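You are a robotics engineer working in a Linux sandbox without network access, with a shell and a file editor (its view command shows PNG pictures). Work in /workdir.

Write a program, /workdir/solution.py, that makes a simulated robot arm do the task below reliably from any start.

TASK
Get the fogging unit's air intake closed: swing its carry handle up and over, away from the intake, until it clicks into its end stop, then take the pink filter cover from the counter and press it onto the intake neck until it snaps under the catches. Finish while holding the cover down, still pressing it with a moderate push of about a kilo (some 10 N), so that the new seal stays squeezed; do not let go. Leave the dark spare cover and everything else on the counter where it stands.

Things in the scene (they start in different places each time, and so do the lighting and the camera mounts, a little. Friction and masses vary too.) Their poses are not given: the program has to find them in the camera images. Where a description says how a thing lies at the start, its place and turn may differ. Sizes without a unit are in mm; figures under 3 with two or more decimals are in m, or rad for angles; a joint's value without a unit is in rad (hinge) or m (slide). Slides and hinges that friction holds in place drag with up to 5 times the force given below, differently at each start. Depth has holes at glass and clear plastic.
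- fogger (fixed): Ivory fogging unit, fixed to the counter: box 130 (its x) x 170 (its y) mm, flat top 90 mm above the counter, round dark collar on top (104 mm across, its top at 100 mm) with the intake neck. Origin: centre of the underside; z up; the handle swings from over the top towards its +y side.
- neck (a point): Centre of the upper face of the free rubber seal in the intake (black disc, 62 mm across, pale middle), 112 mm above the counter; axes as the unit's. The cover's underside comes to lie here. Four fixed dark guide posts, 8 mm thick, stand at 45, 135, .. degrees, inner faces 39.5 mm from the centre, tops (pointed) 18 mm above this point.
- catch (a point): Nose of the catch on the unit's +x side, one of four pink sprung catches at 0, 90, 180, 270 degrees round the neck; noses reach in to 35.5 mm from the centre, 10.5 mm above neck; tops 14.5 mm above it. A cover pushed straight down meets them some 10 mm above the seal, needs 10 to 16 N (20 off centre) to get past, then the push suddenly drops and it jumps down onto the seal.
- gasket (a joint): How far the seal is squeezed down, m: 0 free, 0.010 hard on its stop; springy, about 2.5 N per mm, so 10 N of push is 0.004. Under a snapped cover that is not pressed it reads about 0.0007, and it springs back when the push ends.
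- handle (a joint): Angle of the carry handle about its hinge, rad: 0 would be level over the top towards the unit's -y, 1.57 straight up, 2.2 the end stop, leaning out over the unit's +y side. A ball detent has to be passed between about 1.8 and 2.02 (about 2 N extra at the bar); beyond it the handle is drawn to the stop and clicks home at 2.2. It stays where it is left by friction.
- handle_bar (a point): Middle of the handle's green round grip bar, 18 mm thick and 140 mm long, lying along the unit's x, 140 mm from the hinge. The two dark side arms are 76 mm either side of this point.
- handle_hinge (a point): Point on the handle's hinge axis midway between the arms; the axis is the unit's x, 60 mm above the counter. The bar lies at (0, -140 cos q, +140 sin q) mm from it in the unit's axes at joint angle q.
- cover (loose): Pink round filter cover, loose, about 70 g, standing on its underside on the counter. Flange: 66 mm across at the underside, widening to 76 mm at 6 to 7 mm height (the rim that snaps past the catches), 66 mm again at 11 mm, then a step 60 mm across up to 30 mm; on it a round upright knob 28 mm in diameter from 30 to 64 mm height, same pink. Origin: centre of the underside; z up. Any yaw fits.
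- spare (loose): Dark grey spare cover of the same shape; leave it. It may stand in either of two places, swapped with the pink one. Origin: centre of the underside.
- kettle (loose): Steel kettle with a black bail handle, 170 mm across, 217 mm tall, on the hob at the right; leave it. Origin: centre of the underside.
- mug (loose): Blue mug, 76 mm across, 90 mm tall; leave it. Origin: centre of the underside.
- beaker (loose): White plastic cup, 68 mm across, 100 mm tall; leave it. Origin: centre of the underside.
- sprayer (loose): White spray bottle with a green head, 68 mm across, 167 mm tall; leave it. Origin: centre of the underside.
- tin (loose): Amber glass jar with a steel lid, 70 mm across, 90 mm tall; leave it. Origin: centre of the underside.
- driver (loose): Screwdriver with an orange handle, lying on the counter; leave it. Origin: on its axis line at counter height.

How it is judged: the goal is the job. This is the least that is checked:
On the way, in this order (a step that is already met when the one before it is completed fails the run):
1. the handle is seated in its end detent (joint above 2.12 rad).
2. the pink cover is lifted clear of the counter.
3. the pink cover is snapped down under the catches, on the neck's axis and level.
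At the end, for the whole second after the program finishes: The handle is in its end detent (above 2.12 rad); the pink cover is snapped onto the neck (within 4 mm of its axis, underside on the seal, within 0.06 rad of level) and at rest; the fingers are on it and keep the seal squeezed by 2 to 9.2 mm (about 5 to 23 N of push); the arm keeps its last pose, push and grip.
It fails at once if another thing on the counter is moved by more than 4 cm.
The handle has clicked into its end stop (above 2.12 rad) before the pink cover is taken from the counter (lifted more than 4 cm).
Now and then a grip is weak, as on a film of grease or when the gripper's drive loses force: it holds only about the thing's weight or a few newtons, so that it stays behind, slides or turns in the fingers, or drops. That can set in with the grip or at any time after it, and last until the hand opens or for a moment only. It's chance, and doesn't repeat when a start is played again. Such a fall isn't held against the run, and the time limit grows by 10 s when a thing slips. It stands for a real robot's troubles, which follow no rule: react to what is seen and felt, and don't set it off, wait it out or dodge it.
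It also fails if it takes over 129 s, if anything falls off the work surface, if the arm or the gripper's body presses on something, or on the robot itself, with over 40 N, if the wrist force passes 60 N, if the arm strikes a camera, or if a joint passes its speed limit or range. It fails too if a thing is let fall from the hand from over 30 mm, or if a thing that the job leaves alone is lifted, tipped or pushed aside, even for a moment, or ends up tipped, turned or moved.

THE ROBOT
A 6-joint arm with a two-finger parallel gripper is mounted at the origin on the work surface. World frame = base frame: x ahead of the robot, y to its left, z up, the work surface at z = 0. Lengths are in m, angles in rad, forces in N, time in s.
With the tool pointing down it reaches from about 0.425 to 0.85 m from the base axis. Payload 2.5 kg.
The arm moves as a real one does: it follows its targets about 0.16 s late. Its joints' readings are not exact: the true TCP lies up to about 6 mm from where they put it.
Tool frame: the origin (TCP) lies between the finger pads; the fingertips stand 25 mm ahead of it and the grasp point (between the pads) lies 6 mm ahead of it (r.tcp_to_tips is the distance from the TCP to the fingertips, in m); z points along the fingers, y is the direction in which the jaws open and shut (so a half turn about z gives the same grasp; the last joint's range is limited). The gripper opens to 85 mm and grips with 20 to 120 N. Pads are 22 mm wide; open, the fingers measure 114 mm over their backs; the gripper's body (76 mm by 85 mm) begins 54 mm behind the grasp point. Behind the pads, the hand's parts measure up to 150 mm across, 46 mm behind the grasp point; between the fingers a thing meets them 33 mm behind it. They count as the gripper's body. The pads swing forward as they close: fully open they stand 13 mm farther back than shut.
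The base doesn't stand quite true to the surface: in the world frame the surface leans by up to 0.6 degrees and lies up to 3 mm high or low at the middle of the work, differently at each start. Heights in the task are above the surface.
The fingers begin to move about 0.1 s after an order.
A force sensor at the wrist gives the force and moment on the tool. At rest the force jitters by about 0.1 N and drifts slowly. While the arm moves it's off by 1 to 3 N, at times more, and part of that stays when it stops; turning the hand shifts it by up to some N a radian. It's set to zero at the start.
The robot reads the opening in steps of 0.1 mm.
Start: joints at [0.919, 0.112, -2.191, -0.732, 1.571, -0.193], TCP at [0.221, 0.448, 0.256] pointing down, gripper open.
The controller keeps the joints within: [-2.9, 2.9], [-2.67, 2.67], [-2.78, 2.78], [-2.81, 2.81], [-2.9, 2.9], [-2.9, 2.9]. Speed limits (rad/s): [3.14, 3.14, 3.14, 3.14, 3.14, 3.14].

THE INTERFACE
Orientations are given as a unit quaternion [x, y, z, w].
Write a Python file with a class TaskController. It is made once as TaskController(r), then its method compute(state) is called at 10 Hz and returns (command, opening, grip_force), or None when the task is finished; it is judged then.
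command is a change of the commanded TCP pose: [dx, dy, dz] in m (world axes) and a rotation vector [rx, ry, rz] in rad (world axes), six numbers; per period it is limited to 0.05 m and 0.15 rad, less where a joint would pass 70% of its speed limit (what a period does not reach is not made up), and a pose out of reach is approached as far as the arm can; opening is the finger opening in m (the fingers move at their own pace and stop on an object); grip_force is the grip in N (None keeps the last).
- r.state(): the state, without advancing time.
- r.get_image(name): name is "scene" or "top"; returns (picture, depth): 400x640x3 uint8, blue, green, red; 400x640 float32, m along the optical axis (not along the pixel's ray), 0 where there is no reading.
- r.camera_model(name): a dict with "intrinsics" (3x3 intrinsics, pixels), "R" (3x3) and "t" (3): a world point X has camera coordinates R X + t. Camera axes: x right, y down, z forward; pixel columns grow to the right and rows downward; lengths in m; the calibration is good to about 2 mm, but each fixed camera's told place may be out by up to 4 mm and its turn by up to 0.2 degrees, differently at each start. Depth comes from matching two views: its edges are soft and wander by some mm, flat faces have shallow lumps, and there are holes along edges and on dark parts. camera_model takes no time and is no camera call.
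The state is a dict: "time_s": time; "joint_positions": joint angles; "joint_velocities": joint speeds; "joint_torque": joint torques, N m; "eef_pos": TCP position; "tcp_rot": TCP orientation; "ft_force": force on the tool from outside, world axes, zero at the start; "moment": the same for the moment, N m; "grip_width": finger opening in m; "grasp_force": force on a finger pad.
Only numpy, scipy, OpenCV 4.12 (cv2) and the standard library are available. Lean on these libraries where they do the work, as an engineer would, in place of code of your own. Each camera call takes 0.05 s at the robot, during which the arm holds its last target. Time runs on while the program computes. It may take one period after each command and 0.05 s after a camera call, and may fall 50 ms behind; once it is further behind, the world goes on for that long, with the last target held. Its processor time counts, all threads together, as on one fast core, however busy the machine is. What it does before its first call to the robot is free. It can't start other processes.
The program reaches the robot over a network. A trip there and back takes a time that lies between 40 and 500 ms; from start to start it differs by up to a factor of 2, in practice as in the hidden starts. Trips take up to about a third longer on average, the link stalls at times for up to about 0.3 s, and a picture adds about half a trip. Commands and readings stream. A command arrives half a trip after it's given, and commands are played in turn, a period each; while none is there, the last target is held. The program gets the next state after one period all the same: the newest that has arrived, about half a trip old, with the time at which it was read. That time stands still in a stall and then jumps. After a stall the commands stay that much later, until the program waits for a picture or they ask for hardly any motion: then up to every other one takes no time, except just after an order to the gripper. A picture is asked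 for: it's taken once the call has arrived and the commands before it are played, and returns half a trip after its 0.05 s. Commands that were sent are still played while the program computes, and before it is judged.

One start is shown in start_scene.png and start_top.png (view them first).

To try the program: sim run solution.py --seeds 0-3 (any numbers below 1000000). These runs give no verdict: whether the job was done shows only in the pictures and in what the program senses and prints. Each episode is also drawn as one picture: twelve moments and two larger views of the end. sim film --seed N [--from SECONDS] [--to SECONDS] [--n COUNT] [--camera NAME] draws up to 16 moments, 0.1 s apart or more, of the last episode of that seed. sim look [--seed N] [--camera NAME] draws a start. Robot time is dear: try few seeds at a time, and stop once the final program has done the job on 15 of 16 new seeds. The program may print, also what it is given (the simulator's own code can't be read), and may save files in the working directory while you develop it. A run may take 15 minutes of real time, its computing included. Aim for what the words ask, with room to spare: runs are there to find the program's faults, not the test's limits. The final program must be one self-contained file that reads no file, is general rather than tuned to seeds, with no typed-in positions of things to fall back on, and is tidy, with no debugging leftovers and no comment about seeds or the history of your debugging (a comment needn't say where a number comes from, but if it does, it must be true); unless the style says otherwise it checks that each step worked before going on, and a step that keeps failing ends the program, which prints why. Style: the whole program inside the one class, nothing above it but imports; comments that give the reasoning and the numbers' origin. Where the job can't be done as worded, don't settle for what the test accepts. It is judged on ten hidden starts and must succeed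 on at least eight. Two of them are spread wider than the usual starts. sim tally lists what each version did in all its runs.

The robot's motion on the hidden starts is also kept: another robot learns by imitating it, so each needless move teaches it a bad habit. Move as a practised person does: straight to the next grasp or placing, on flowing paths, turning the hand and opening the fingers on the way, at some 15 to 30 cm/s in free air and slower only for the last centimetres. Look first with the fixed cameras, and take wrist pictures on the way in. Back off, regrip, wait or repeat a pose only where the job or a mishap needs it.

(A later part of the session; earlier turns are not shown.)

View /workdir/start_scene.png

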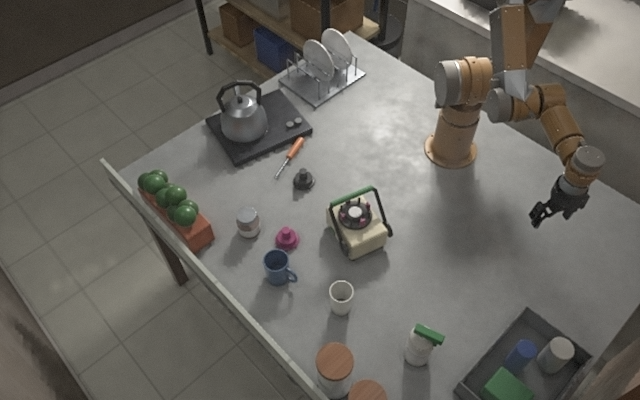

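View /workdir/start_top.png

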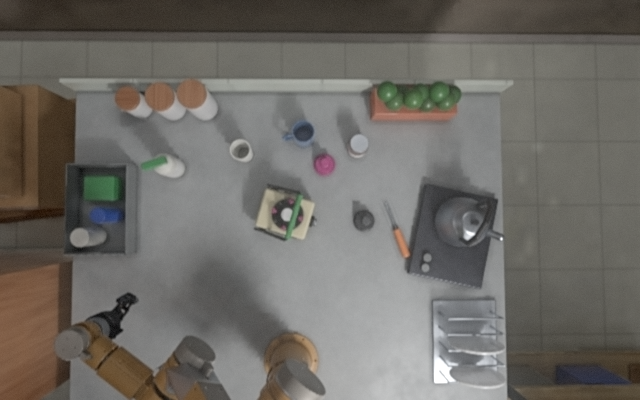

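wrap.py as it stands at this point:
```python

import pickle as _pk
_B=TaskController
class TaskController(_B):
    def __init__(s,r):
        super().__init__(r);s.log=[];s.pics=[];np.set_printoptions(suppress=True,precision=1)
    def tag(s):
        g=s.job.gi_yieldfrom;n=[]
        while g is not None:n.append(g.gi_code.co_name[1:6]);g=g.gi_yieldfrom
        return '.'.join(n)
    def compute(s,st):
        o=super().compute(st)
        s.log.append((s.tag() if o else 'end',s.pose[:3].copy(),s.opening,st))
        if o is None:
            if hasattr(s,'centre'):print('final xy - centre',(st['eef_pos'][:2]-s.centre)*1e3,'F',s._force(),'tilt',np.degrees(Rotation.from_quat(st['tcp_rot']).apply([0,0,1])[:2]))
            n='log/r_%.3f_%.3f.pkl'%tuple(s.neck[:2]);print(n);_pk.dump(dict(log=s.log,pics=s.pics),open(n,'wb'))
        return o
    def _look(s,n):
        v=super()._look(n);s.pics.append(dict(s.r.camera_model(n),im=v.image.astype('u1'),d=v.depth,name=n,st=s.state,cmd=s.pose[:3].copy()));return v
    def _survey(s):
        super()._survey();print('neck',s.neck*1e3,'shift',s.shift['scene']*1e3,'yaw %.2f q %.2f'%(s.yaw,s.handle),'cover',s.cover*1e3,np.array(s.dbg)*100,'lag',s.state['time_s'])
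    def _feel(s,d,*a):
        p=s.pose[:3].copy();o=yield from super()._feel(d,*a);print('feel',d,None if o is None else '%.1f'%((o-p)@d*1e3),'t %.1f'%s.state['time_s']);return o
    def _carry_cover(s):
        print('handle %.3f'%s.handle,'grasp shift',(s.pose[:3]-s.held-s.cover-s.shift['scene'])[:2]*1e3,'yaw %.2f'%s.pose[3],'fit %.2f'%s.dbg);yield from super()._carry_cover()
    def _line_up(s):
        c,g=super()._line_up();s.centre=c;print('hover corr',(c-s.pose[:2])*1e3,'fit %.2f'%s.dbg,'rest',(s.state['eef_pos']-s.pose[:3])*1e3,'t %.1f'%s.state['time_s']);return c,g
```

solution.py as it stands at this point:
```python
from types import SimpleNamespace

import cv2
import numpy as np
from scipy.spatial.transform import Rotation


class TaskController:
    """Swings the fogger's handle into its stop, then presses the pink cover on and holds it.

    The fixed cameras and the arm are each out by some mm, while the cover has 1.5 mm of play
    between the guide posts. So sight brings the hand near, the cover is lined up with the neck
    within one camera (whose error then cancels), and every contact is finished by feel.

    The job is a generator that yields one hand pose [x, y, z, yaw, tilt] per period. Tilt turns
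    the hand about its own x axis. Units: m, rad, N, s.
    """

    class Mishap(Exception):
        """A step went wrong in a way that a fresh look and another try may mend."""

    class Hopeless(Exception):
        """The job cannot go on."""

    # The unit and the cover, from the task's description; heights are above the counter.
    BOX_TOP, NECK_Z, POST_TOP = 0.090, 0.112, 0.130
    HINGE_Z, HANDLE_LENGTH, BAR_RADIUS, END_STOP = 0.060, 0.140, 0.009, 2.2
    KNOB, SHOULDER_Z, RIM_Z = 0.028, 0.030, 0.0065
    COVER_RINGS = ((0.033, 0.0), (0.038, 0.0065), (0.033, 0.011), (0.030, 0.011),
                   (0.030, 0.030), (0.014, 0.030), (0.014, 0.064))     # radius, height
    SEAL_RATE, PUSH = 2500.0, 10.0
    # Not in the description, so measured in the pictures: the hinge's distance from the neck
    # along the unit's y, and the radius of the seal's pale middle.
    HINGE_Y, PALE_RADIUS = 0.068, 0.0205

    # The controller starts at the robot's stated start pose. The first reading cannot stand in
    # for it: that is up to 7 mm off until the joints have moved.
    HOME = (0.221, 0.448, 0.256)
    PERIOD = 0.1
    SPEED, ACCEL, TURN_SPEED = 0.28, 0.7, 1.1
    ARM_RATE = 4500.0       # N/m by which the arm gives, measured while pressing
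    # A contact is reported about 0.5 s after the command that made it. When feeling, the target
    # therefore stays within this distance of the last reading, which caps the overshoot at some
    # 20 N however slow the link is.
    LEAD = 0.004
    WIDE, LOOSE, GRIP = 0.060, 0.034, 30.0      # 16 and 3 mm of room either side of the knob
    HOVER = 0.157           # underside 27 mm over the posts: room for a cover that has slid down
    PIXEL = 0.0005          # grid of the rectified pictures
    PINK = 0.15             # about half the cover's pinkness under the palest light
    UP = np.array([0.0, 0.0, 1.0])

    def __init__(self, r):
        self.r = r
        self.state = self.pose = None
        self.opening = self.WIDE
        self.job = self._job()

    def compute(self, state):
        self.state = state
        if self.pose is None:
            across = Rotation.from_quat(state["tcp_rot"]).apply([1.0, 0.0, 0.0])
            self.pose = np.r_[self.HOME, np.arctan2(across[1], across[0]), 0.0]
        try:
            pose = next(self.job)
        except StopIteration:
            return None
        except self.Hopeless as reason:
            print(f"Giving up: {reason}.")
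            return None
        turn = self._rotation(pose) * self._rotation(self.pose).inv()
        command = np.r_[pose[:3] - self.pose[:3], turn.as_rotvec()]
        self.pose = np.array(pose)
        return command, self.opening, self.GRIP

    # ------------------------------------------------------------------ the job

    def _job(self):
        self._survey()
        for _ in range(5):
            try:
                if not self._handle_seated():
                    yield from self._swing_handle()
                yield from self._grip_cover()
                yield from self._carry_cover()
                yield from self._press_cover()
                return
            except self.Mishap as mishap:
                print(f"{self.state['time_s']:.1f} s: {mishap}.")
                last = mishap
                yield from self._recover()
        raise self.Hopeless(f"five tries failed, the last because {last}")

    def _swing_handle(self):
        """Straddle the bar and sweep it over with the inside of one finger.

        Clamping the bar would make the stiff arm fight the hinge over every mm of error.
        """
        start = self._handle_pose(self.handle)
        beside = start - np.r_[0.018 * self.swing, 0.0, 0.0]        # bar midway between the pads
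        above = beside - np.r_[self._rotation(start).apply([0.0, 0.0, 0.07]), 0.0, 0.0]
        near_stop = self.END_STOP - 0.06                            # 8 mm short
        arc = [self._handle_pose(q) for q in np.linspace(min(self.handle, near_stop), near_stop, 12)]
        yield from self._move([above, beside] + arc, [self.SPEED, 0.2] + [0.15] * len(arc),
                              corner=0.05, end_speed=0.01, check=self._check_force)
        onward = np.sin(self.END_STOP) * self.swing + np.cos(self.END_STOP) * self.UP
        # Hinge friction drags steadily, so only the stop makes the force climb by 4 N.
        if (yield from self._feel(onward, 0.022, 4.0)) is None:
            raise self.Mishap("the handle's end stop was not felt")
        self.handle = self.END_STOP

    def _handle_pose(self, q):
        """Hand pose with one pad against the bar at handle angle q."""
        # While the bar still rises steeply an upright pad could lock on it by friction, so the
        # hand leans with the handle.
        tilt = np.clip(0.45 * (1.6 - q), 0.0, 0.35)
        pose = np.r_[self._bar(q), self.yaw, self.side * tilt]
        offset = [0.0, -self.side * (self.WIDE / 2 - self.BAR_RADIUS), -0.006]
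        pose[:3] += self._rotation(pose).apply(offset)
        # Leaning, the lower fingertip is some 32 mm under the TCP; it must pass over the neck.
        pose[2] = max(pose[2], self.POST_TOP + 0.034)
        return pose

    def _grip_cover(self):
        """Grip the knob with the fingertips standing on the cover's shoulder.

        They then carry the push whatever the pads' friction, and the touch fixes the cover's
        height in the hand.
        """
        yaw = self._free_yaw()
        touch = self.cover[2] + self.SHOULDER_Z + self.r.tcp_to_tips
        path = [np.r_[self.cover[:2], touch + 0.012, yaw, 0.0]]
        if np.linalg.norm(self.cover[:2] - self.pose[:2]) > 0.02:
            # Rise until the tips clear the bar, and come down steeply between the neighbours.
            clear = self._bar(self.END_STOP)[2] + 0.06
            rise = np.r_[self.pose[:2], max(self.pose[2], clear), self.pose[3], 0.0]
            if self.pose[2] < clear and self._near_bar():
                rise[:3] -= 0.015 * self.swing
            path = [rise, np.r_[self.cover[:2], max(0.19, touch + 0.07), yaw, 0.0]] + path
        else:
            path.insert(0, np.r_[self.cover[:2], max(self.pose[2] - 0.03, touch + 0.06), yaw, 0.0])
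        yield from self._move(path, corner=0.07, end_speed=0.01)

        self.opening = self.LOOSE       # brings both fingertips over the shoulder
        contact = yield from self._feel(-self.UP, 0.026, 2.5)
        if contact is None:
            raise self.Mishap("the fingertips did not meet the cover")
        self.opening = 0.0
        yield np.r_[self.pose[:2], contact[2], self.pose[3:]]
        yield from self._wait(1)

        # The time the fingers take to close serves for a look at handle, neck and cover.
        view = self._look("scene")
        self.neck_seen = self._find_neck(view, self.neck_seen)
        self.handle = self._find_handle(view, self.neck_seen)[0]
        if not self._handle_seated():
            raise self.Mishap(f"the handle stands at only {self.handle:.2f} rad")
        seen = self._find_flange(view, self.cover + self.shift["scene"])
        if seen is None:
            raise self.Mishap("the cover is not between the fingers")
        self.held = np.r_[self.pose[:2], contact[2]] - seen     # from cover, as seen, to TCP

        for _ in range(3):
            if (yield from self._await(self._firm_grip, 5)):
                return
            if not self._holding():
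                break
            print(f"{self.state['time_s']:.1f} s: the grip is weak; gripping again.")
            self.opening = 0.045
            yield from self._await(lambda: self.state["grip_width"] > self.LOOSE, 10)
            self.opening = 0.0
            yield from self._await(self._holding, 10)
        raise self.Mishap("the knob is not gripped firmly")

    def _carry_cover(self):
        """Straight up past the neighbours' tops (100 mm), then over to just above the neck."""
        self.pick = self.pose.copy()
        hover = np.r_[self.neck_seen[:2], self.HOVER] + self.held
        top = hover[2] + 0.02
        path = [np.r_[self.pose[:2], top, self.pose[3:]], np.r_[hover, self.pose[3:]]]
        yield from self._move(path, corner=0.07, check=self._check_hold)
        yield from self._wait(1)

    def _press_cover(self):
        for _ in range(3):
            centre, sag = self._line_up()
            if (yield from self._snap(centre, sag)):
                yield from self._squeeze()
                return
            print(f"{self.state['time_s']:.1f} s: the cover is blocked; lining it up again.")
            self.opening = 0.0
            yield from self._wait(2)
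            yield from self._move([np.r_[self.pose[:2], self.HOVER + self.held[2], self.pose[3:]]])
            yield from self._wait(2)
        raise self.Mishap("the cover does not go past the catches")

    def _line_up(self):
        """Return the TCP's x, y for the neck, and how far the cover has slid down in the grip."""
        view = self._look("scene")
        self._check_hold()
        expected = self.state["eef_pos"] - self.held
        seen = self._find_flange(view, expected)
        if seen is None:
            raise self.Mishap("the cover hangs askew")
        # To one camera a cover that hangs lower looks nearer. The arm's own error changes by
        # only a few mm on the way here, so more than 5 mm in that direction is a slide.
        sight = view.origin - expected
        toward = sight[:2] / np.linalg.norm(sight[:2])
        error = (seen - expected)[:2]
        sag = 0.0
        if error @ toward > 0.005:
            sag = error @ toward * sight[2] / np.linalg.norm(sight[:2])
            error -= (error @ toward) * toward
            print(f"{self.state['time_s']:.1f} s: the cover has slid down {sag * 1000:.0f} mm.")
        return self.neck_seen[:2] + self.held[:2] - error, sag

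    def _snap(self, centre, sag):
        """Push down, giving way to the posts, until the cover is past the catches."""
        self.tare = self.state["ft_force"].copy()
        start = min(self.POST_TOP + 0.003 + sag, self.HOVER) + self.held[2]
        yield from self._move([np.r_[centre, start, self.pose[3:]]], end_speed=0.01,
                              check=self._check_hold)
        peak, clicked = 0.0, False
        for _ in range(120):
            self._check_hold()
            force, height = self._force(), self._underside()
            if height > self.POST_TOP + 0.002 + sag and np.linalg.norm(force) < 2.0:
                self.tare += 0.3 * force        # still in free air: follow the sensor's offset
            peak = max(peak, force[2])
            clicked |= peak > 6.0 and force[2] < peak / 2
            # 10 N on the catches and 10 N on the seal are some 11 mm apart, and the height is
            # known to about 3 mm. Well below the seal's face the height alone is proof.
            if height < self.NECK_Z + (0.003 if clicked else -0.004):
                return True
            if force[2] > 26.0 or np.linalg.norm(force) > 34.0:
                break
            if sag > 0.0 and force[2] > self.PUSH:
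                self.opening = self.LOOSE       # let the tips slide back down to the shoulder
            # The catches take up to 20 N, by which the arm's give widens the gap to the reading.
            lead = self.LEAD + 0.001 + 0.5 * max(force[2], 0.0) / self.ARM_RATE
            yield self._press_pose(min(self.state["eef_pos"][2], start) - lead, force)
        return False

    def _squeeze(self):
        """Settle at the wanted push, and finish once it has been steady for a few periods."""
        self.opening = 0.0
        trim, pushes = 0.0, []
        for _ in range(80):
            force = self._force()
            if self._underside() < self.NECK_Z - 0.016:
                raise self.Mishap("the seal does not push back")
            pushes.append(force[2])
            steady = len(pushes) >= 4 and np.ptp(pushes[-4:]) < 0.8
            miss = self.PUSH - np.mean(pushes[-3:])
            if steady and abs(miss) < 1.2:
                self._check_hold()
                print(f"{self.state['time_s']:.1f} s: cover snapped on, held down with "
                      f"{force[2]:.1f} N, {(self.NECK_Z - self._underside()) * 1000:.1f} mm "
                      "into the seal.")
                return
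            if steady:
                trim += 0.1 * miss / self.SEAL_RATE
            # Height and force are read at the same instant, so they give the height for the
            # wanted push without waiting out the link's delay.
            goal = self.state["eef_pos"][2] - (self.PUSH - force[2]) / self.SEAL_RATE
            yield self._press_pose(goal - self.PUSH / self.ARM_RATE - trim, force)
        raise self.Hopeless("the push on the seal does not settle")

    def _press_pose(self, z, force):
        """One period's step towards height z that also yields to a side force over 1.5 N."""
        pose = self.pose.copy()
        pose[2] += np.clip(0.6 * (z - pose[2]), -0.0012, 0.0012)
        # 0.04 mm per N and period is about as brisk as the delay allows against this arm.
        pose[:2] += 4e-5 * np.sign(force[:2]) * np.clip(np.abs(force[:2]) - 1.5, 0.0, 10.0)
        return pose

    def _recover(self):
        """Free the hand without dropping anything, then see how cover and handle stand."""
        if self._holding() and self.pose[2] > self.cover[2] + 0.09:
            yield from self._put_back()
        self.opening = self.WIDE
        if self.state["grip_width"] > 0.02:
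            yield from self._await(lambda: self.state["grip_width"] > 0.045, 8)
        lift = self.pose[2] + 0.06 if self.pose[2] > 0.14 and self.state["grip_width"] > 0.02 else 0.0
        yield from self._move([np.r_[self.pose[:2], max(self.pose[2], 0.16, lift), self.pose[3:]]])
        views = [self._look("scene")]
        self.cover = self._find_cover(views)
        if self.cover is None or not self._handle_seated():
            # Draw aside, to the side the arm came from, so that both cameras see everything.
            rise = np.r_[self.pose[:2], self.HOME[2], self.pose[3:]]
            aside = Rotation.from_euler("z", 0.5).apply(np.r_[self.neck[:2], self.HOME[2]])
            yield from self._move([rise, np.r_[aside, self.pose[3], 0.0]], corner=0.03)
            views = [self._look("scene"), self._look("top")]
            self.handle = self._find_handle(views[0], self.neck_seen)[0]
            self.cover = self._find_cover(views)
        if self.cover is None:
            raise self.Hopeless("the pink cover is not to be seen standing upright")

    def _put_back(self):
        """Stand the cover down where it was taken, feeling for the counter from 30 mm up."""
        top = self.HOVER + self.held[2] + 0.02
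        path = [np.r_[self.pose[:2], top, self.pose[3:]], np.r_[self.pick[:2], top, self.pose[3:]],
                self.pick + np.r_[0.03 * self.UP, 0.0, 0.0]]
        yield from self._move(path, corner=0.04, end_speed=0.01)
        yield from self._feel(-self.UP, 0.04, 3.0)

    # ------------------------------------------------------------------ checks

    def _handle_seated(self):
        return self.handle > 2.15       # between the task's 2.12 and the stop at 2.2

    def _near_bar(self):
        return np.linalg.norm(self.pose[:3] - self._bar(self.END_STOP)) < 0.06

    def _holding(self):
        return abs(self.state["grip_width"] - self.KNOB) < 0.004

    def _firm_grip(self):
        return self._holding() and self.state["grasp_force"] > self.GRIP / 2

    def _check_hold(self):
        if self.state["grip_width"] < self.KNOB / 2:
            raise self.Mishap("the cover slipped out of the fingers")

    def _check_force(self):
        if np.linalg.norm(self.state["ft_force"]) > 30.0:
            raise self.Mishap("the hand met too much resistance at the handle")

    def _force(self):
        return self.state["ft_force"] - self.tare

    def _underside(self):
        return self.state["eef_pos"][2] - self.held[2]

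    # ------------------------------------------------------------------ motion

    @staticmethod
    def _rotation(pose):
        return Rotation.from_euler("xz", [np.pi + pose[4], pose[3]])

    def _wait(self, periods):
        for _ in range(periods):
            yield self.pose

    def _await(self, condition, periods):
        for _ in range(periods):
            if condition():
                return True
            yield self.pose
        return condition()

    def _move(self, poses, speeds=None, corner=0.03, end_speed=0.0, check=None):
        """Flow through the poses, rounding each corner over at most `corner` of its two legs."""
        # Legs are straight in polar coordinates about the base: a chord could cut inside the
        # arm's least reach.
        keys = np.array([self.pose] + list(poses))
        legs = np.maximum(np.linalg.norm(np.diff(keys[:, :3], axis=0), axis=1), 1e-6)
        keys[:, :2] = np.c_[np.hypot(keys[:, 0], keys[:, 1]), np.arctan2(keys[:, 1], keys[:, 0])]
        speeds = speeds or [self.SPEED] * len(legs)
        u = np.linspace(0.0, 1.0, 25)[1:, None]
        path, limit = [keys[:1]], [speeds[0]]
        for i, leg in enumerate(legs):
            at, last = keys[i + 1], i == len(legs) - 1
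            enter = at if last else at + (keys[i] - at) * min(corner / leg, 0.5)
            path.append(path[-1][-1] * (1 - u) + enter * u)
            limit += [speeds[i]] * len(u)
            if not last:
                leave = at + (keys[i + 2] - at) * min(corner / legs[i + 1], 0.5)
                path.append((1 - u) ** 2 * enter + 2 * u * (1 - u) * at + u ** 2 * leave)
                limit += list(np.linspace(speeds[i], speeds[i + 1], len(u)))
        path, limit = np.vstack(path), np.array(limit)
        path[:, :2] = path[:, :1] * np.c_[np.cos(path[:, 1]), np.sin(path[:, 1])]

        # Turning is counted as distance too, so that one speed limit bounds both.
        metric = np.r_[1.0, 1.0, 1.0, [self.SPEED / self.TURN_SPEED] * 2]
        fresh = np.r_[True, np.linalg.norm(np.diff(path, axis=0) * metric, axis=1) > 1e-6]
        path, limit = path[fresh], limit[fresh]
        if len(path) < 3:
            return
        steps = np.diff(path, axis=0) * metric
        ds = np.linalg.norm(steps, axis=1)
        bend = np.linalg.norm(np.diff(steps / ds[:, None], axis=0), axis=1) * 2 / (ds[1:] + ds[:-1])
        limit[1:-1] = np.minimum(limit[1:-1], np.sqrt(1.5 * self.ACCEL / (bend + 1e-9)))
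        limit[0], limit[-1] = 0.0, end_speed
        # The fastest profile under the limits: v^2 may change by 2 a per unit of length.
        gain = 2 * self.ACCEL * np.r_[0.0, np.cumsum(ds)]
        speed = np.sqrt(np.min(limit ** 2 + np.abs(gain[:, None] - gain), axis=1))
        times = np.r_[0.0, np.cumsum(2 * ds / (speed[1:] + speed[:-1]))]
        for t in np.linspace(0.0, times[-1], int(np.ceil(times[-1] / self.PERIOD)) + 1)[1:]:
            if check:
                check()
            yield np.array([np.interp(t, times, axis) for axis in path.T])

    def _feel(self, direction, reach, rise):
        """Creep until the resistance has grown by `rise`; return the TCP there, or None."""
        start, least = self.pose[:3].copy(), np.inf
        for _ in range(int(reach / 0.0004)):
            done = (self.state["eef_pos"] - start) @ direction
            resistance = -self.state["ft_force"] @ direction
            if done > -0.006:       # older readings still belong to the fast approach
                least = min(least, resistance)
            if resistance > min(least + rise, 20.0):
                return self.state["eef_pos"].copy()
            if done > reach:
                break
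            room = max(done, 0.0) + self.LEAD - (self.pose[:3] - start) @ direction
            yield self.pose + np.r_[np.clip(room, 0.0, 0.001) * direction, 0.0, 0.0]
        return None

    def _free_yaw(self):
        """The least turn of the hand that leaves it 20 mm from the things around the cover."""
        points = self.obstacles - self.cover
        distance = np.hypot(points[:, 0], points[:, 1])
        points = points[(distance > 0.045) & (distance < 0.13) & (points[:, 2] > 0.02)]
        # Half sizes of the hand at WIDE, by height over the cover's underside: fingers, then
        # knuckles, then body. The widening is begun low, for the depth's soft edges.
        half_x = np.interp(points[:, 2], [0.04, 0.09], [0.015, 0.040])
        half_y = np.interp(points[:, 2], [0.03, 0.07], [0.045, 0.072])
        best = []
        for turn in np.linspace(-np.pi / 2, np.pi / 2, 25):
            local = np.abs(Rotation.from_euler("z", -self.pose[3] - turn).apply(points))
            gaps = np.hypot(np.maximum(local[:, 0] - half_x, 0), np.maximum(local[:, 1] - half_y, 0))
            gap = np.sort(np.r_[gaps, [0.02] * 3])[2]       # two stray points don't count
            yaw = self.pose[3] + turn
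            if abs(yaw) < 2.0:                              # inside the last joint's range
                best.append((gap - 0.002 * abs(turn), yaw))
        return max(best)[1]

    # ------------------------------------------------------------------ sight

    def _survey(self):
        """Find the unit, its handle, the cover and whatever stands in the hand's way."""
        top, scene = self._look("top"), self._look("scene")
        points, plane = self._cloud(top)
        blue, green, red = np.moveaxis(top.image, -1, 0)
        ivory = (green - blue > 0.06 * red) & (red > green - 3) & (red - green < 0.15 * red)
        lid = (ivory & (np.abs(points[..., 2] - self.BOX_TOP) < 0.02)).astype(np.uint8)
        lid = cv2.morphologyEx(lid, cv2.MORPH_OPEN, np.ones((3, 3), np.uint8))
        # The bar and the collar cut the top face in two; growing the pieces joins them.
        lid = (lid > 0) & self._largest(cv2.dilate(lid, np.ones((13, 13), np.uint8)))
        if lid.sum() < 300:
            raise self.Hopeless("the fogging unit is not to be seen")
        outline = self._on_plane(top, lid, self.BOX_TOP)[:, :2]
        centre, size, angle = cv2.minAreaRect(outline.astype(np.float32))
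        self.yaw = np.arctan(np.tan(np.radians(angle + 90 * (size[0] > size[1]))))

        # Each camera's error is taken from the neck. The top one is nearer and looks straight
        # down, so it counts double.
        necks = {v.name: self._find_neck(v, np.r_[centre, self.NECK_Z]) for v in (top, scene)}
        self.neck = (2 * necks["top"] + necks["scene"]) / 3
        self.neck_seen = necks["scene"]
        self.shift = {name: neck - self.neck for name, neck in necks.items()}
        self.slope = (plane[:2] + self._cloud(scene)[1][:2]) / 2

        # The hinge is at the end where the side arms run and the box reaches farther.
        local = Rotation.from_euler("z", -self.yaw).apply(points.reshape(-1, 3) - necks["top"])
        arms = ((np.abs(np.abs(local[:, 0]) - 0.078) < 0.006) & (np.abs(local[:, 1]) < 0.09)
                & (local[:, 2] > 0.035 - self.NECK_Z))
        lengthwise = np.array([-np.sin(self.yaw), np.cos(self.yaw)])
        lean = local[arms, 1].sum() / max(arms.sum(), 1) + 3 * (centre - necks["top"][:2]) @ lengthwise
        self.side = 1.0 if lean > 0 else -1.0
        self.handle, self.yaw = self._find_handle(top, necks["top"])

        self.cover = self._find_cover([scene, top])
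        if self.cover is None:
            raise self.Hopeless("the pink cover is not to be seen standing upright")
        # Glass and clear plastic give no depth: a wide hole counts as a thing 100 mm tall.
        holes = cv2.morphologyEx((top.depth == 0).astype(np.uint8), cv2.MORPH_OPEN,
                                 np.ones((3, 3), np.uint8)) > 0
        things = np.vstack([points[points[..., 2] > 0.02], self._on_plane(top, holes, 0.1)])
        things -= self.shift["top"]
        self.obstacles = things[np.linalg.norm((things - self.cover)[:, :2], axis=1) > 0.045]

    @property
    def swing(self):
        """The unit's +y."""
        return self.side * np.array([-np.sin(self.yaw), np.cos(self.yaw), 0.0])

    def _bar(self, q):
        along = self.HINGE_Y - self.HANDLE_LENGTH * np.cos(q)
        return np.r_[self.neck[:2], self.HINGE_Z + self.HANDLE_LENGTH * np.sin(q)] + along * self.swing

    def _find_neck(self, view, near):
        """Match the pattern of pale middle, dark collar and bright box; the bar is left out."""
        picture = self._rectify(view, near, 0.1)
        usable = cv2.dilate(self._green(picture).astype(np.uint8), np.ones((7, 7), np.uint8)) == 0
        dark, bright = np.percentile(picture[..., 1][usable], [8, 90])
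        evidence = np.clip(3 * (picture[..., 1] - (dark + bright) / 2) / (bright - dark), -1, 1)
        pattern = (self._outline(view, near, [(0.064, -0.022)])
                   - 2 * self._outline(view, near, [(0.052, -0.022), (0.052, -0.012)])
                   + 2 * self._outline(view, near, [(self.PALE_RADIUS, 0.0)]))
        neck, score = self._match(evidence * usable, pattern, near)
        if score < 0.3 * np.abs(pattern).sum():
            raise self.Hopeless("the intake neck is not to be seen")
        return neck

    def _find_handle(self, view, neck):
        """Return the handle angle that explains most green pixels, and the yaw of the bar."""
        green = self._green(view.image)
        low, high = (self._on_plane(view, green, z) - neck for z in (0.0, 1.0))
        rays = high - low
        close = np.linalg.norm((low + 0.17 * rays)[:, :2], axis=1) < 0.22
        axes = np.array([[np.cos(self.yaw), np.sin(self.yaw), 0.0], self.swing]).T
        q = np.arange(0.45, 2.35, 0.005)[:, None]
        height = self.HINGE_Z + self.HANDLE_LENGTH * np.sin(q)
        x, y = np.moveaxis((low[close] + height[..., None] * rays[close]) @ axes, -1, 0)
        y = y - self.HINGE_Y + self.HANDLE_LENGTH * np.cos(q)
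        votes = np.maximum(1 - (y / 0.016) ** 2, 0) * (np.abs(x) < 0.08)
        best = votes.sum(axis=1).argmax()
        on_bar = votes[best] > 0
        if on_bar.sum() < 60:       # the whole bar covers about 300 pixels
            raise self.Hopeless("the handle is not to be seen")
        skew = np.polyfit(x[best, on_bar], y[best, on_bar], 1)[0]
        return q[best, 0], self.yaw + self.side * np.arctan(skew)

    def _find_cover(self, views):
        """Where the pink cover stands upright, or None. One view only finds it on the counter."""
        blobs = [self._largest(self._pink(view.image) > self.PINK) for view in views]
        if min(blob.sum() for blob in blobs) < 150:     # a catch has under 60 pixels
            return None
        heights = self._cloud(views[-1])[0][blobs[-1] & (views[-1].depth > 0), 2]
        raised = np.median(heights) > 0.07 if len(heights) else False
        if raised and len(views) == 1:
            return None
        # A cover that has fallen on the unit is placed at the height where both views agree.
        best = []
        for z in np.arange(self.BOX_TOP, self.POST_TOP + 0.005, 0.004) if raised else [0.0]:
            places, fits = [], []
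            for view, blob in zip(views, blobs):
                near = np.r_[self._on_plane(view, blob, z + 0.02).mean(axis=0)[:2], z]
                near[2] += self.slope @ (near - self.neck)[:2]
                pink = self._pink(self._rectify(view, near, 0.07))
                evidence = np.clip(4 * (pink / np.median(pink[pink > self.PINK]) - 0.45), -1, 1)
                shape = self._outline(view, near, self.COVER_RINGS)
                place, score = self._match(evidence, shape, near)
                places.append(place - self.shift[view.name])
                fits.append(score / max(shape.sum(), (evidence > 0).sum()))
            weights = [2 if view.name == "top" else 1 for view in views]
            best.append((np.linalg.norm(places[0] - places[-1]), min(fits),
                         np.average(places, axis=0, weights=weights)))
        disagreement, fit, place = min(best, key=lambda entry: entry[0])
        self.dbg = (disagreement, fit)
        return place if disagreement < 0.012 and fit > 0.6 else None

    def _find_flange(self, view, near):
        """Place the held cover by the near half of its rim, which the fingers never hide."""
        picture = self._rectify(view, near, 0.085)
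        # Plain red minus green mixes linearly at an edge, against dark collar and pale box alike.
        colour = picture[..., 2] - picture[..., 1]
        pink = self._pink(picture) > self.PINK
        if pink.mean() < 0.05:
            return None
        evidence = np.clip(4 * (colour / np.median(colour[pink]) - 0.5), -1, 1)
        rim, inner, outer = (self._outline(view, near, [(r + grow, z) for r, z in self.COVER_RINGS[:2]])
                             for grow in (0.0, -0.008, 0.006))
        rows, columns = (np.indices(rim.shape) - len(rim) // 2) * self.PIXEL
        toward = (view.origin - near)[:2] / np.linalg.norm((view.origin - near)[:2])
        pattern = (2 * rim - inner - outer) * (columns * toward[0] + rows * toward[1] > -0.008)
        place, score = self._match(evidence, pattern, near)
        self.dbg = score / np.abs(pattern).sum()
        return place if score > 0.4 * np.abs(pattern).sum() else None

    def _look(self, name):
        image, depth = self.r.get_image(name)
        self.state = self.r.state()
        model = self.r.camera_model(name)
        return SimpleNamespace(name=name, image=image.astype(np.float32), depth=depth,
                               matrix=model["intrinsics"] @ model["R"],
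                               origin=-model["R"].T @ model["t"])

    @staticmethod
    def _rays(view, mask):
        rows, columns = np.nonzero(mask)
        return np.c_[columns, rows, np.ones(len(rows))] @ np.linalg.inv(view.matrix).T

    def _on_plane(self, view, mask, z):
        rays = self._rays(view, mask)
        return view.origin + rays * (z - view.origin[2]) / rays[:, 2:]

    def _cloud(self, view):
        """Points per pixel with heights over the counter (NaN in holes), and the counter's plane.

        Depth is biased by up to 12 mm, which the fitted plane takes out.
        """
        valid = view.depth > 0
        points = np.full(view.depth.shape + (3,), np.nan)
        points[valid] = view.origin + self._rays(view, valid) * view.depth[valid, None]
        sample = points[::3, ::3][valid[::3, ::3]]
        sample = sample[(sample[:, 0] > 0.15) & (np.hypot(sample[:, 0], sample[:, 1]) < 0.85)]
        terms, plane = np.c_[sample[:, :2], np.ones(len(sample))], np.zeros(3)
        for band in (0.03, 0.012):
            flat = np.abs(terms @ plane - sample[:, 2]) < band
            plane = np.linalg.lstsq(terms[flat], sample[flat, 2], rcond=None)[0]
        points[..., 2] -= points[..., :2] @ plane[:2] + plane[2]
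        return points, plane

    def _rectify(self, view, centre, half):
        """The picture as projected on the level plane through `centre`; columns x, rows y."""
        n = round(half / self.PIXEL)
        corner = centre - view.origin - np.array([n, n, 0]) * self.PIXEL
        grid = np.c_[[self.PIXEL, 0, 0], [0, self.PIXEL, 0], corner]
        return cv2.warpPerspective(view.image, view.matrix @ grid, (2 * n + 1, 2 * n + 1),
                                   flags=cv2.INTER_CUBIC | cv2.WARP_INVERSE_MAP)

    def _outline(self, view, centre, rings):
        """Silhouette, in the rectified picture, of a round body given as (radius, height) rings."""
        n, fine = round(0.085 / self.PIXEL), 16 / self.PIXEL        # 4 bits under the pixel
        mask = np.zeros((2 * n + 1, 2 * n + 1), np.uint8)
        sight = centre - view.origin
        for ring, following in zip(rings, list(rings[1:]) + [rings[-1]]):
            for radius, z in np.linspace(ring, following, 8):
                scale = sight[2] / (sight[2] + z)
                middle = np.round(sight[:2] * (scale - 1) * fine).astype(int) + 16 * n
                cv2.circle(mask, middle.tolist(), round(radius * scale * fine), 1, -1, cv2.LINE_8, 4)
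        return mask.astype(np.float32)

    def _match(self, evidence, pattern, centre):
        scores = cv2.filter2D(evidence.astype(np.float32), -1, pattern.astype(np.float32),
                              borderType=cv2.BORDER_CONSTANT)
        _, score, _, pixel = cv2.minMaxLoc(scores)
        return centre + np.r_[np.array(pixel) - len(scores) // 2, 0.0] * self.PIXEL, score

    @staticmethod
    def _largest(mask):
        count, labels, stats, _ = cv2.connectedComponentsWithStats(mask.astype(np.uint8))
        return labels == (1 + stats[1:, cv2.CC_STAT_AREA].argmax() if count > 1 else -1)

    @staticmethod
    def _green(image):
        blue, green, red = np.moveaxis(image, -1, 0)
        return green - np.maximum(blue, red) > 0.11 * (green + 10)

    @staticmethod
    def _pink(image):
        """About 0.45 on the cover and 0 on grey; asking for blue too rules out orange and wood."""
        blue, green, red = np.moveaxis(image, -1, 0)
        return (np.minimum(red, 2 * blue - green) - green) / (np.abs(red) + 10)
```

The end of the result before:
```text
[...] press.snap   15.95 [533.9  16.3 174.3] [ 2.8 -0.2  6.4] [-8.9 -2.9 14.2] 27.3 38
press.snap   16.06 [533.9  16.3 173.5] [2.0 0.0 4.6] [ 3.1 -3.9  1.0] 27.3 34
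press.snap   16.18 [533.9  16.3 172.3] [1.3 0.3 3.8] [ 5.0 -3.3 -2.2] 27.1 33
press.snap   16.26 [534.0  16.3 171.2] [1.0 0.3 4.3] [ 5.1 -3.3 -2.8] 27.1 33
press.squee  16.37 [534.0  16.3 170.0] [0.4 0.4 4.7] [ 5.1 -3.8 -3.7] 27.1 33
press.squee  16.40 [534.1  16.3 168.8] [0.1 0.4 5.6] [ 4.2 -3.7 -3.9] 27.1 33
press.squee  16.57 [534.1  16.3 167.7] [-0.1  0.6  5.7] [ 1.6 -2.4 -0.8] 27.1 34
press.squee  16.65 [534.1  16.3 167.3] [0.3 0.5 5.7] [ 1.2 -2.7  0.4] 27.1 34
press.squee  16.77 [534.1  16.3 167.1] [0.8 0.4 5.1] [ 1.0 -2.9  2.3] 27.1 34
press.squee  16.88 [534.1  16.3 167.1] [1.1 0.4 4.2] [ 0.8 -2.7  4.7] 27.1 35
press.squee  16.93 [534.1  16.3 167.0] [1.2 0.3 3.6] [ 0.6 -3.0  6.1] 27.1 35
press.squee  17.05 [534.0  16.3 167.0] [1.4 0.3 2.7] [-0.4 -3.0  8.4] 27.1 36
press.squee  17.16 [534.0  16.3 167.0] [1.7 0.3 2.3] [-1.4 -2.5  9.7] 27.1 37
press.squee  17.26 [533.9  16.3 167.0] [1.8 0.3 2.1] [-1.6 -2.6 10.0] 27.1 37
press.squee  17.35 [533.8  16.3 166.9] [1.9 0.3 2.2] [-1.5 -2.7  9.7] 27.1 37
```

```bash
cd /workdir; cat > ed.py <<'E'
s=open('solution.py').read()
def rep(a,b):
    global s
    assert s.count(a)==1,a
    s=s.replace(a,b)
def between(a,b,new):
    global s
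    i=s.index(a);j=s.index(b,i);s=s[:i]+new+s[j:]
between("    ARM_RATE =","    WIDE,",'''    ARM_RATE = 7000.0       # N/m by which the TCP's reading gives, measured while pressing
    # A contact is reported some 0.6 s after the command that made it. When feeling, the target
    # therefore closes a quarter of the gap per period to a point LEAD beyond the last reading.
    # That is about 9 mm/s, and bounds the overshoot however slow the link is.
    LEAD = 0.008
''')
rep("self.state = self.pose = None","self.state = self.pose = self.held = None")
between("                if not self._handle_seated():\n                    yield from self._swing","                return\n",'''                way_out = [] if self._handle_seated() else (yield from self._swing_handle())
                yield from self._grip_cover(way_out)
                if self._cover_on_neck():       # it fell there: it only needs pressing
                    if not (yield from self._snap()):
                        raise self.Mishap("the cover does not go past the catches")
                else:
                    yield from self._carry_cover()
                    yield from self._put_on()
                yield from self._squeeze()
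''')
rep('''        Clamping the bar would make the stiff arm fight the hinge over every mm of error.
''','''        Clamping the bar would make the stiff arm fight the hinge over every mm of error.
        Returns the poses that lead clear of the bar, for the next move to flow through.
''')
rep('''        self.handle = self.END_STOP

''','''        self.handle = self.END_STOP
        # Off the bar first, lest the pad drag it back up; the other finger has 42 mm of room.
        off = self.pose - np.r_[0.015 * onward, 0.0, 0.0]
        return [off, off + np.r_[0.045 * self.UP - 0.012 * self.swing, 0.0, 0.0]]

''')
rep("def _grip_cover(self):","def _grip_cover(self, way_out):")
between("        path = [np.r_[self.cover[:2], touch + 0.012","        self.opening = self.LOOSE ",'''        over = np.r_[self.cover[:2], max(self.CLEAR, touch + 0.07), yaw, 0.0]
        near = np.r_[self.cover[:2], touch + 0.010, yaw, 0.0]
        yield from self._move(way_out + [over, near], corner=0.07, end_speed=0.01)

''')
between("        # The time the fingers take","        for _ in range(3):\n            if (yield from self._await",'''        # The time the fingers take to close serves for a look.
        view = self._look("scene")
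        if self.held is None:
            # The bar no longer hides the neck, and must be home before the cover is lifted.
            self.neck_seen = self._find_neck(view, self.neck_seen)
            self.handle = self._find_handle(view, self.neck_seen)[0]
            if not self._handle_seated():
                raise self.Mishap(f"the handle stands at only {self.handle:.2f} rad")
        seen = self._find_flange(view, self.cover + self.shift["scene"])
        if seen is None:
            raise self.Mishap("the cover is not between the fingers")
        # From the cover as the scene camera sees it to the TCP as the arm reads it. Only the
        # counter gives a good height; off the unit's top the last one stands.
        height = contact[2] - seen[2] if self.cover[2] < self.BOX_TOP / 2 else self.held[2]
        self.held = np.r_[self.pose[:2] - seen[:2], height]
        self.pick = self.pose.copy()

''')
rep("        self.pick = self.pose.copy()\n        hover","        hover")
rep("top = hover[2] + 0.02\n","top = max(hover[2] + 0.02, self.pose[2] + 0.06)\n")
between("    def _press_cover","    def _squeeze",'''    def _put_on(self):
        for _ in range(3):
            centre, sag = self._line_up()
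            self.tare = self.state["ft_force"].copy()
            # The posts' points leave a few mm of room, so feeling begins level with their tops.
            start = min(self.POST_TOP + sag, self.HOVER) + self.held[2]
            yield from self._move([np.r_[centre, start, self.pose[3:]]], end_speed=0.01,
                                  check=self._check_hold)
            if (yield from self._snap()):
                return
            print(f"{self.state['time_s']:.1f} s: the cover is blocked; lining it up again.")
            self.opening = 0.0
            yield np.r_[self.pose[:2], self.state["eef_pos"][2], self.pose[3:]]
            yield from self._await(self._holding, 8)
            yield from self._move([np.r_[self.pose[:2], self.HOVER + self.held[2], self.pose[3:]]])
            yield from self._wait(2)
        raise self.Mishap("the cover does not go past the catches")

    def _line_up(self):
        """Return the TCP's x, y for the neck, and how far the cover has slid down in the grip."""
        view = self._look("scene")
        self._check_hold()
        expected = self.state["eef_pos"] - self.held
        seen = self._find_flange(view, expected)
        if seen is None:
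            raise self.Mishap("the cover hangs askew")
        # To one camera a cover that hangs lower looks nearer. Since the grip the arm's own error
        # has changed by some 5 mm round the base (backlash) but hardly outwards, so the outward
        # part of what is seen tells a slide.
        sight = view.origin - expected
        per_sag = sight[:2] / sight[2]
        outward = expected[:2] / np.linalg.norm(expected[:2])
        error = (seen - expected)[:2]
        sag = np.clip((error @ outward - 0.001) / (per_sag @ outward), 0.0, 0.03)
        return self.neck_seen[:2] + self.held[:2] - (error - sag * per_sag), sag

    def _snap(self):
        """Push down, giving way to the posts; tell whether the cover got past the catches."""
        start, peak = self.pose[2], 0.0
        clicked = self._underside() < self.NECK_Z + 0.003
        for _ in range(120):
            self._check_hold()
            force, height = self._force(), self._underside()
            if height > self.POST_TOP and np.linalg.norm(force) < 2.0:
                self.tare += 0.3 * force        # still in free air: follow the sensor's offset
            peak = max(peak, force[2])
            clicked |= peak > 6.0 and force[2] < peak / 2
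            # 10 N on the catches and 10 N on the seal are some 11 mm apart, and the height is
            # known to about 3 mm. Well below the seal's face the height alone is proof.
            if height < self.NECK_Z + (0.003 if clicked else -0.004):
                return True
            if force[2] > 28.0 or np.linalg.norm(force) > 36.0:
                break
            # More push than the catches take, this high up, means that the cover has slid down
            # in the grip and is on the seal already: let the tips run down to its shoulder.
            if force[2] > (self.PUSH if clicked else 22.0):
                self.opening = self.LOOSE
            goal = min(self.state["eef_pos"][2], start + 0.003) - self.LEAD
            yield self._press_pose(0.25 * (goal - self.pose[2]), force)
        return False

''')
between("    def _squeeze","    # ------------------------------------------------------------------ checks",'''    def _squeeze(self):
        """Settle at the wanted push, and finish once it has been steady for a few periods."""
        self.opening = 0.0
        trim, pushes, targets, last = 0.0, [], [], None
        for _ in range(100):
            force = self._force()
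            if self._underside() < self.NECK_Z - 0.016:
                raise self.Mishap("the seal does not push back")
            if self.state["time_s"] != last:    # a stalled link repeats its last reading
                last = self.state["time_s"]
                pushes.append(force[2])
            targets.append(self.pose[2])
            steady = len(pushes) >= 4 and np.ptp(pushes[-4:]) < 0.8
            miss = self.PUSH - np.mean(pushes[-3:])
            if steady and abs(miss) < 1.5 and np.ptp(targets[-6:]) < 0.0006 and self._holding():
                print(f"{last:.1f} s: cover snapped on and held down with {force[2]:.1f} N, "
                      f"{(self.NECK_Z - self._underside()) * 1000:.1f} mm into the seal.")
                return
            if steady and abs(miss) > 1.0:
                trim += 0.1 * miss / self.SEAL_RATE
            # Height and force are read at the same instant, so they give the height for the
            # wanted push without waiting out the delay. The catches' pull is not the seal's.
            goal = self.state["eef_pos"][2] - (self.PUSH - max(force[2], 0.0)) / self.SEAL_RATE
            goal -= self.PUSH / self.ARM_RATE + trim
            yield self._press_pose(0.5 * (goal - self.pose[2]), force)
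        raise self.Hopeless("the push on the seal does not settle")

    def _press_pose(self, step, force):
        """The pose one vertical step on, also yielding to a side force of over 1.5 N."""
        # 0.04 mm per N and period is about as brisk as the delay allows against this arm.
        aside = 4e-5 * np.sign(force[:2]) * np.clip(np.abs(force[:2]) - 1.5, 0.0, 10.0)
        return self.pose + np.r_[aside, np.clip(step, -0.0012, 0.0012), 0.0, 0.0]

    def _recover(self):
        """Free the hand without dropping anything, then see how cover and handle stand."""
        if self._holding() and self.held is not None and self.pose[2] > self.pick[2] + 0.02:
            yield from self._put_back()
        self.opening = self.WIDE
        if self._holding():
            yield from self._await(lambda: not self._holding(), 8)
        yield from self._move([np.r_[self.pose[:2], max(self.pose[2], self.CLEAR), self.pose[3:]]])
        yield from self._wait(2)        # what fell must come to rest
        self.cover = self._find_cover([self._look("scene")])
        if self.cover is None or not self._handle_seated():
            # Draw aside, the way the arm came, so that both cameras see everything.
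            rise = np.r_[self.pose[:2], self.HOME[2] + 0.02, self.pose[3:]]
            aside = Rotation.from_euler("z", 0.5).apply(np.r_[self.neck[:2], rise[2]])
            yield from self._move([rise, np.r_[aside, self.pose[3], 0.0]])
            views = [self._look("scene"), self._look("top")]
            if not self._handle_seated():
                self.handle = self._find_handle(views[0], self.neck_seen)[0]
            self.cover = self._find_cover(views)
        if self.cover is None:
            raise self.Hopeless("the pink cover is not to be seen standing upright")

    def _put_back(self):
        """Stand the cover down where it was taken, feeling for the ground from 25 mm up."""
        top = self.HOVER + self.held[2] + 0.02
        path = [np.r_[self.pose[:2], top, self.pose[3:]], np.r_[self.pick[:2], top, self.pose[3:]],
                self.pick + np.r_[0.025 * self.UP, 0.0, 0.0]]
        yield from self._move(path, corner=0.04, end_speed=0.01)
        yield from self._feel(-self.UP, 0.035, 3.0)

''')
between("    def _near_bar","    def _holding",'''    def _cover_on_neck(self):
        return np.linalg.norm((self.cover - self.neck)[:2]) < 0.008

''')
rep("    PIXEL =","    CLEAR = 0.19            # TCP height at which the tips pass over all but handle and sprayer\n    PIXEL =")
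rep("u = np.linspace(0.0, 1.0, 25)[1:, None]","u = np.linspace(0.0, 1.0, 80)[1:, None]")
rep("> 1e-6]\n        path, limit = path[fresh]","> 1e-7]\n        path, limit = path[fresh]")
rep('''        speed = np.sqrt(np.min(limit ** 2 + np.abs(gain[:, None] - gain), axis=1))
''','''        rising = np.minimum.accumulate(limit ** 2 - gain) + gain
        falling = np.minimum.accumulate((limit ** 2 + gain)[::-1])[::-1] - gain
        speed = np.sqrt(np.maximum(np.minimum(rising, falling), 1e-8))
''')
between("            if done > -0.006:","            if resistance >",'''            if done > -0.006 and resistance < least:    # older readings are of the fast approach
                least, self.tare = resistance, self.state["ft_force"].copy()
''')
between("            room = max(done","        return None\n\n    def _free",'''            room = max(done, -0.003) + self.LEAD - (self.pose[:3] - start) @ direction
            yield self.pose + np.r_[np.clip(0.25 * room, 0.0, 0.0012) * direction, 0.0, 0.0]
''')
open('solution.py','w').write(s)
E
python3 ed.py; sed -i "s/print('hover corr',/print('sag %.1f'%(g*1e3),'hover corr',/" wrap.py; cat solution.py wrap.py > dev.py; sim run dev.py --seeds 4-11
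```

```text
seed 4: ran (20.77 s, 0.21 s of it while the program computed)
  peaks (forces smoothed over 0.04 s; joint_speed as a share of its limit): {'wrist_N': 30.29, 'joint_speed': 0.22}
  printed:
    neck [531.5  -2.5 112. ] shift [-6.  -4.7  0. ] yaw -0.31 q 0.87 cover [ 628.8 -162.9   -0.5] [ 0.2 90.4] lag 0.9083
    feel [ 0.2  0.8 -0.6] 11.4 t 7.9
    feel [-0. -0. -1.] 3.2 t 11.3
    handle 2.220 grasp shift [ 4. -0.] yaw -0.31 fit 0.72
    sag 0.0 hover corr [1.5 1. ] fit 0.59 rest [ 0.7 -0.1  0.9] t 14.5
    19.1 s: cover snapped on and held down with 10.7 N, 4.9 mm into the seal.
    final xy - centre [1.6 0.2] F [-3.9 -0.5 10.7] tilt [ 0.1 -0.1]
    log/r_0.531_-0.002.pkl
seed 5: ran (19.09 s, 0.21 s of it while the program computed)
  peaks (forces smoothed over 0.04 s; joint_speed as a share of its limit): {'wrist_N': 22.11, 'joint_speed': 0.26}
  printed:
    neck [515.7  50.  112. ] shift [-0.7 -3.   0. ] yaw -0.29 q 1.03 cover [ 567.  -153.1   -1.6] [ 0.3 89.1] lag 0.7917
    feel [ 0.2  0.8 -0.6] 12.9 t 7.1
    feel [-0. -0. -1.] 6.7 t 10.9
    handle 2.205 grasp shift [4. 2.] yaw -0.29 fit 0.71
    sag 0.0 hover corr [1.5 2.5] fit 0.58 rest [ 0.6 -0.8  0.4] t 13.8
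    17.6 s: cover snapped on and held down with 10.0 N, 4.1 mm into the seal.
    final xy - centre [1.6 0.4] F [-3.3  1.2 10. ] tilt [ 0.1 -0. ]
    log/r_0.516_0.050.pkl
seed 6: ran (20.13 s, 0.2 s of it while the program computed)
  peaks (forces smoothed over 0.04 s; joint_speed as a share of its limit): {'wrist_N': 21.28, 'joint_speed': 0.24}
  printed:
    neck [549.2  79.9 112. ] shift [2.3 0.  0. ] yaw -0.19 q 1.03 cover [ 562.1 -183.2   -0.4] [ 0.2 84.9] lag 0.625
    feel [ 0.1  0.8 -0.6] 10.0 t 6.9
    feel [-0. -0. -1.] 4.2 t 10.8
    handle 2.210 grasp shift [4.  1.5] yaw -0.19 fit 0.69
    sag 0.0 hover corr [3.  1.5] fit 0.63 rest [ 0.4 -0.5  0.5] t 14.2
    18.6 s: cover snapped on and held down with 8.9 N, -2.8 mm into the seal.
    final xy - centre [1.8 0.6] F [ 0.7 -0.6  8.9] tilt [0.4 0.1]
    log/r_0.549_0.080.pkl
seed 7: ran (19.53 s, 0.2 s of it while the program computed)
  peaks (forces smoothed over 0.04 s; joint_speed as a share of its limit): {'wrist_N': 26.02, 'joint_speed': 0.26}
  printed:
    neck [517.4  31.1 112. ] shift [-6.   1.7  0. ] yaw -0.32 q 1.06 cover [ 566.3 -140.5   -1. ] [ 0.1 90.2] lag 0.8417
    feel [ 0.3  0.8 -0.6] 9.8 t 7.1
    feel [-0. -0. -1.] 4.8 t 10.6
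    handle 2.205 grasp shift [4.  1.5] yaw -0.45 fit 0.70
    sag 0.0 hover corr [2.5 3. ] fit 0.58 rest [ 0.6 -0.6  0.5] t 13.6
    17.9 s: cover snapped on and held down with 9.1 N, 3.8 mm into the seal.
    final xy - centre [1.3 0.2] F [-1.7 -0.3  9.1] tilt [ 0.2 -0. ]
    log/r_0.517_0.031.pkl
seed 8: ran (20.97 s, 0.23 s of it while the program computed)
  peaks (forces smoothed over 0.04 s; joint_speed as a share of its limit): {'wrist_N': 25.75, 'joint_speed': 0.3}
  printed:
    neck [555.9  42.2 112. ] shift [3.3 1.3 0. ] yaw 0.27 q 1.02 cover [ 491.2 -184.3    0.7] [ 0.  89.7] lag 0.8667
    feel [-0.2  0.8 -0.6] 14.3 t 7.7
    feel [-0. -0. -1.] 7.8 t 11.9
    handle 2.215 grasp shift [ 5. -1.] yaw 0.27 fit 0.69
    sag 0.0 hover corr [4.  1.5] fit 0.59 rest [-0.3 -0.8  0. ] t 15.3
    19.3 s: cover snapped on and held down with 8.9 N, 2.8 mm into the seal.
    final xy - centre [1.4 0.3] F [-3.4  0.4  8.9] tilt [ 0.2 -0. ]
    log/r_0.556_0.042.pkl
seed 9: ran (20.31 s, 0.24 s of it while the program computed)
  peaks (forces smoothed over 0.04 s; joint_speed as a share of its limit): {'wrist_N': 22.05, 'joint_speed': 0.23}
  printed:
    neck [558.   69.9 112. ] shift [-4.3  3.   0. ] yaw -0.21 q 0.95 cover [ 558.6 -304.5    0.8] [ 0.3 87.7] lag 0.725
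    feel [ 0.2  0.8 -0.6] 6.4 t 6.7
    feel [-0. -0. -1.] 7.2 t 11.2
    handle 2.205 grasp shift [ 5. 10.] yaw -0.21 fit 0.66
    sag 0.0 hover corr [2.5 6.5] fit 0.60 rest [ 0.5 -0.8  0.5] t 14.8
    18.7 s: cover snapped on and held down with 9.0 N, 4.3 mm into the seal.
    final xy - centre [1.1 0.4] F [-2.9 -0.2  9. ] tilt [ 0.2 -0. ]
    log/r_0.558_0.070.pkl
seed 10: ran (66.16 s, 0.51 s of it while the program computed)
  peaks (forces smoothed over 0.04 s; joint_speed as a share of its limit): {'wrist_N': 2.26, 'joint_speed': 0.41}
  printed:
    neck [511.9  77.  112. ] shift [0.3 2.3 0. ] yaw -1.38 q 1.26 cover [ 526.2 -254.2   -1.9] [ 0.1 88.7] lag 0.675
    feel [-0.8 -0.2 -0.6] None t 10.9
    10.9 s: the handle's end stop was not felt.
    feel [-0.8 -0.2 -0.6] None t 23.6
    23.6 s: the handle's end stop was not felt.
    feel [-0.8 -0.2 -0.6] None t 36.0
    36.0 s: the handle's end stop was not felt.
    feel [-0.8 -0.2 -0.6] None t 48.5
    48.5 s: the handle's end stop was not felt.
    feel [-0.8 -0.2 -0.6] None t 61.1
    61.1 s: the handle's end stop was not felt.
    Giving up: five tries failed, the last because the handle's end stop was not felt.
    log/r_0.512_0.077.pkl
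seed 11: ran (62.42 s, 0.5 s of it while the program computed)
  peaks (forces smoothed over 0.04 s; joint_speed as a share of its limit): {'wrist_N': 2.36, 'joint_speed': 0.56}
  printed:
    neck [500.8  40.9 112. ] shift [2.7 0.  0. ] yaw 1.17 q 1.25 cover [ 391.9 -173.2    0.8] [ 0.2 83.3] lag 0.95
    feel [ 0.7 -0.3 -0.6] None t 8.7
    8.7 s: the handle's end stop was not felt.
    feel [ 0.7 -0.3 -0.6] None t 20.5
    20.5 s: the handle's end stop was not felt.
    feel [ 0.7 -0.3 -0.6] None t 32.2
    32.2 s: the handle's end stop was not felt.
    feel [ 0.7 -0.3 -0.6] None t 44.1
    44.1 s: the handle's end stop was not felt.
    feel [ 0.7 -0.3 -0.6] None t 56.0
    56.0 s: the handle's end stop was not felt.
    Giving up: five tries failed, the last because the handle's end stop was not felt.
    log/r_0.501_0.041.pkl
seed 4 drawn, picture: /workdir/pics/film_20_4.png
seed 5 drawn, picture: /workdir/pics/film_20_5.png
seed 6 drawn, picture: /workdir/pics/film_20_6.png
seed 7 drawn, picture: /workdir/pics/film_20_7.png
seed 8 drawn, picture: /workdir/pics/film_20_8.png
seed 9 drawn, picture: /workdir/pics/film_20_9.png
seed 10 drawn, picture: /workdir/pics/film_20_10.png
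seed 11 drawn, picture: /workdir/pics/film_20_11.png
8 run
```

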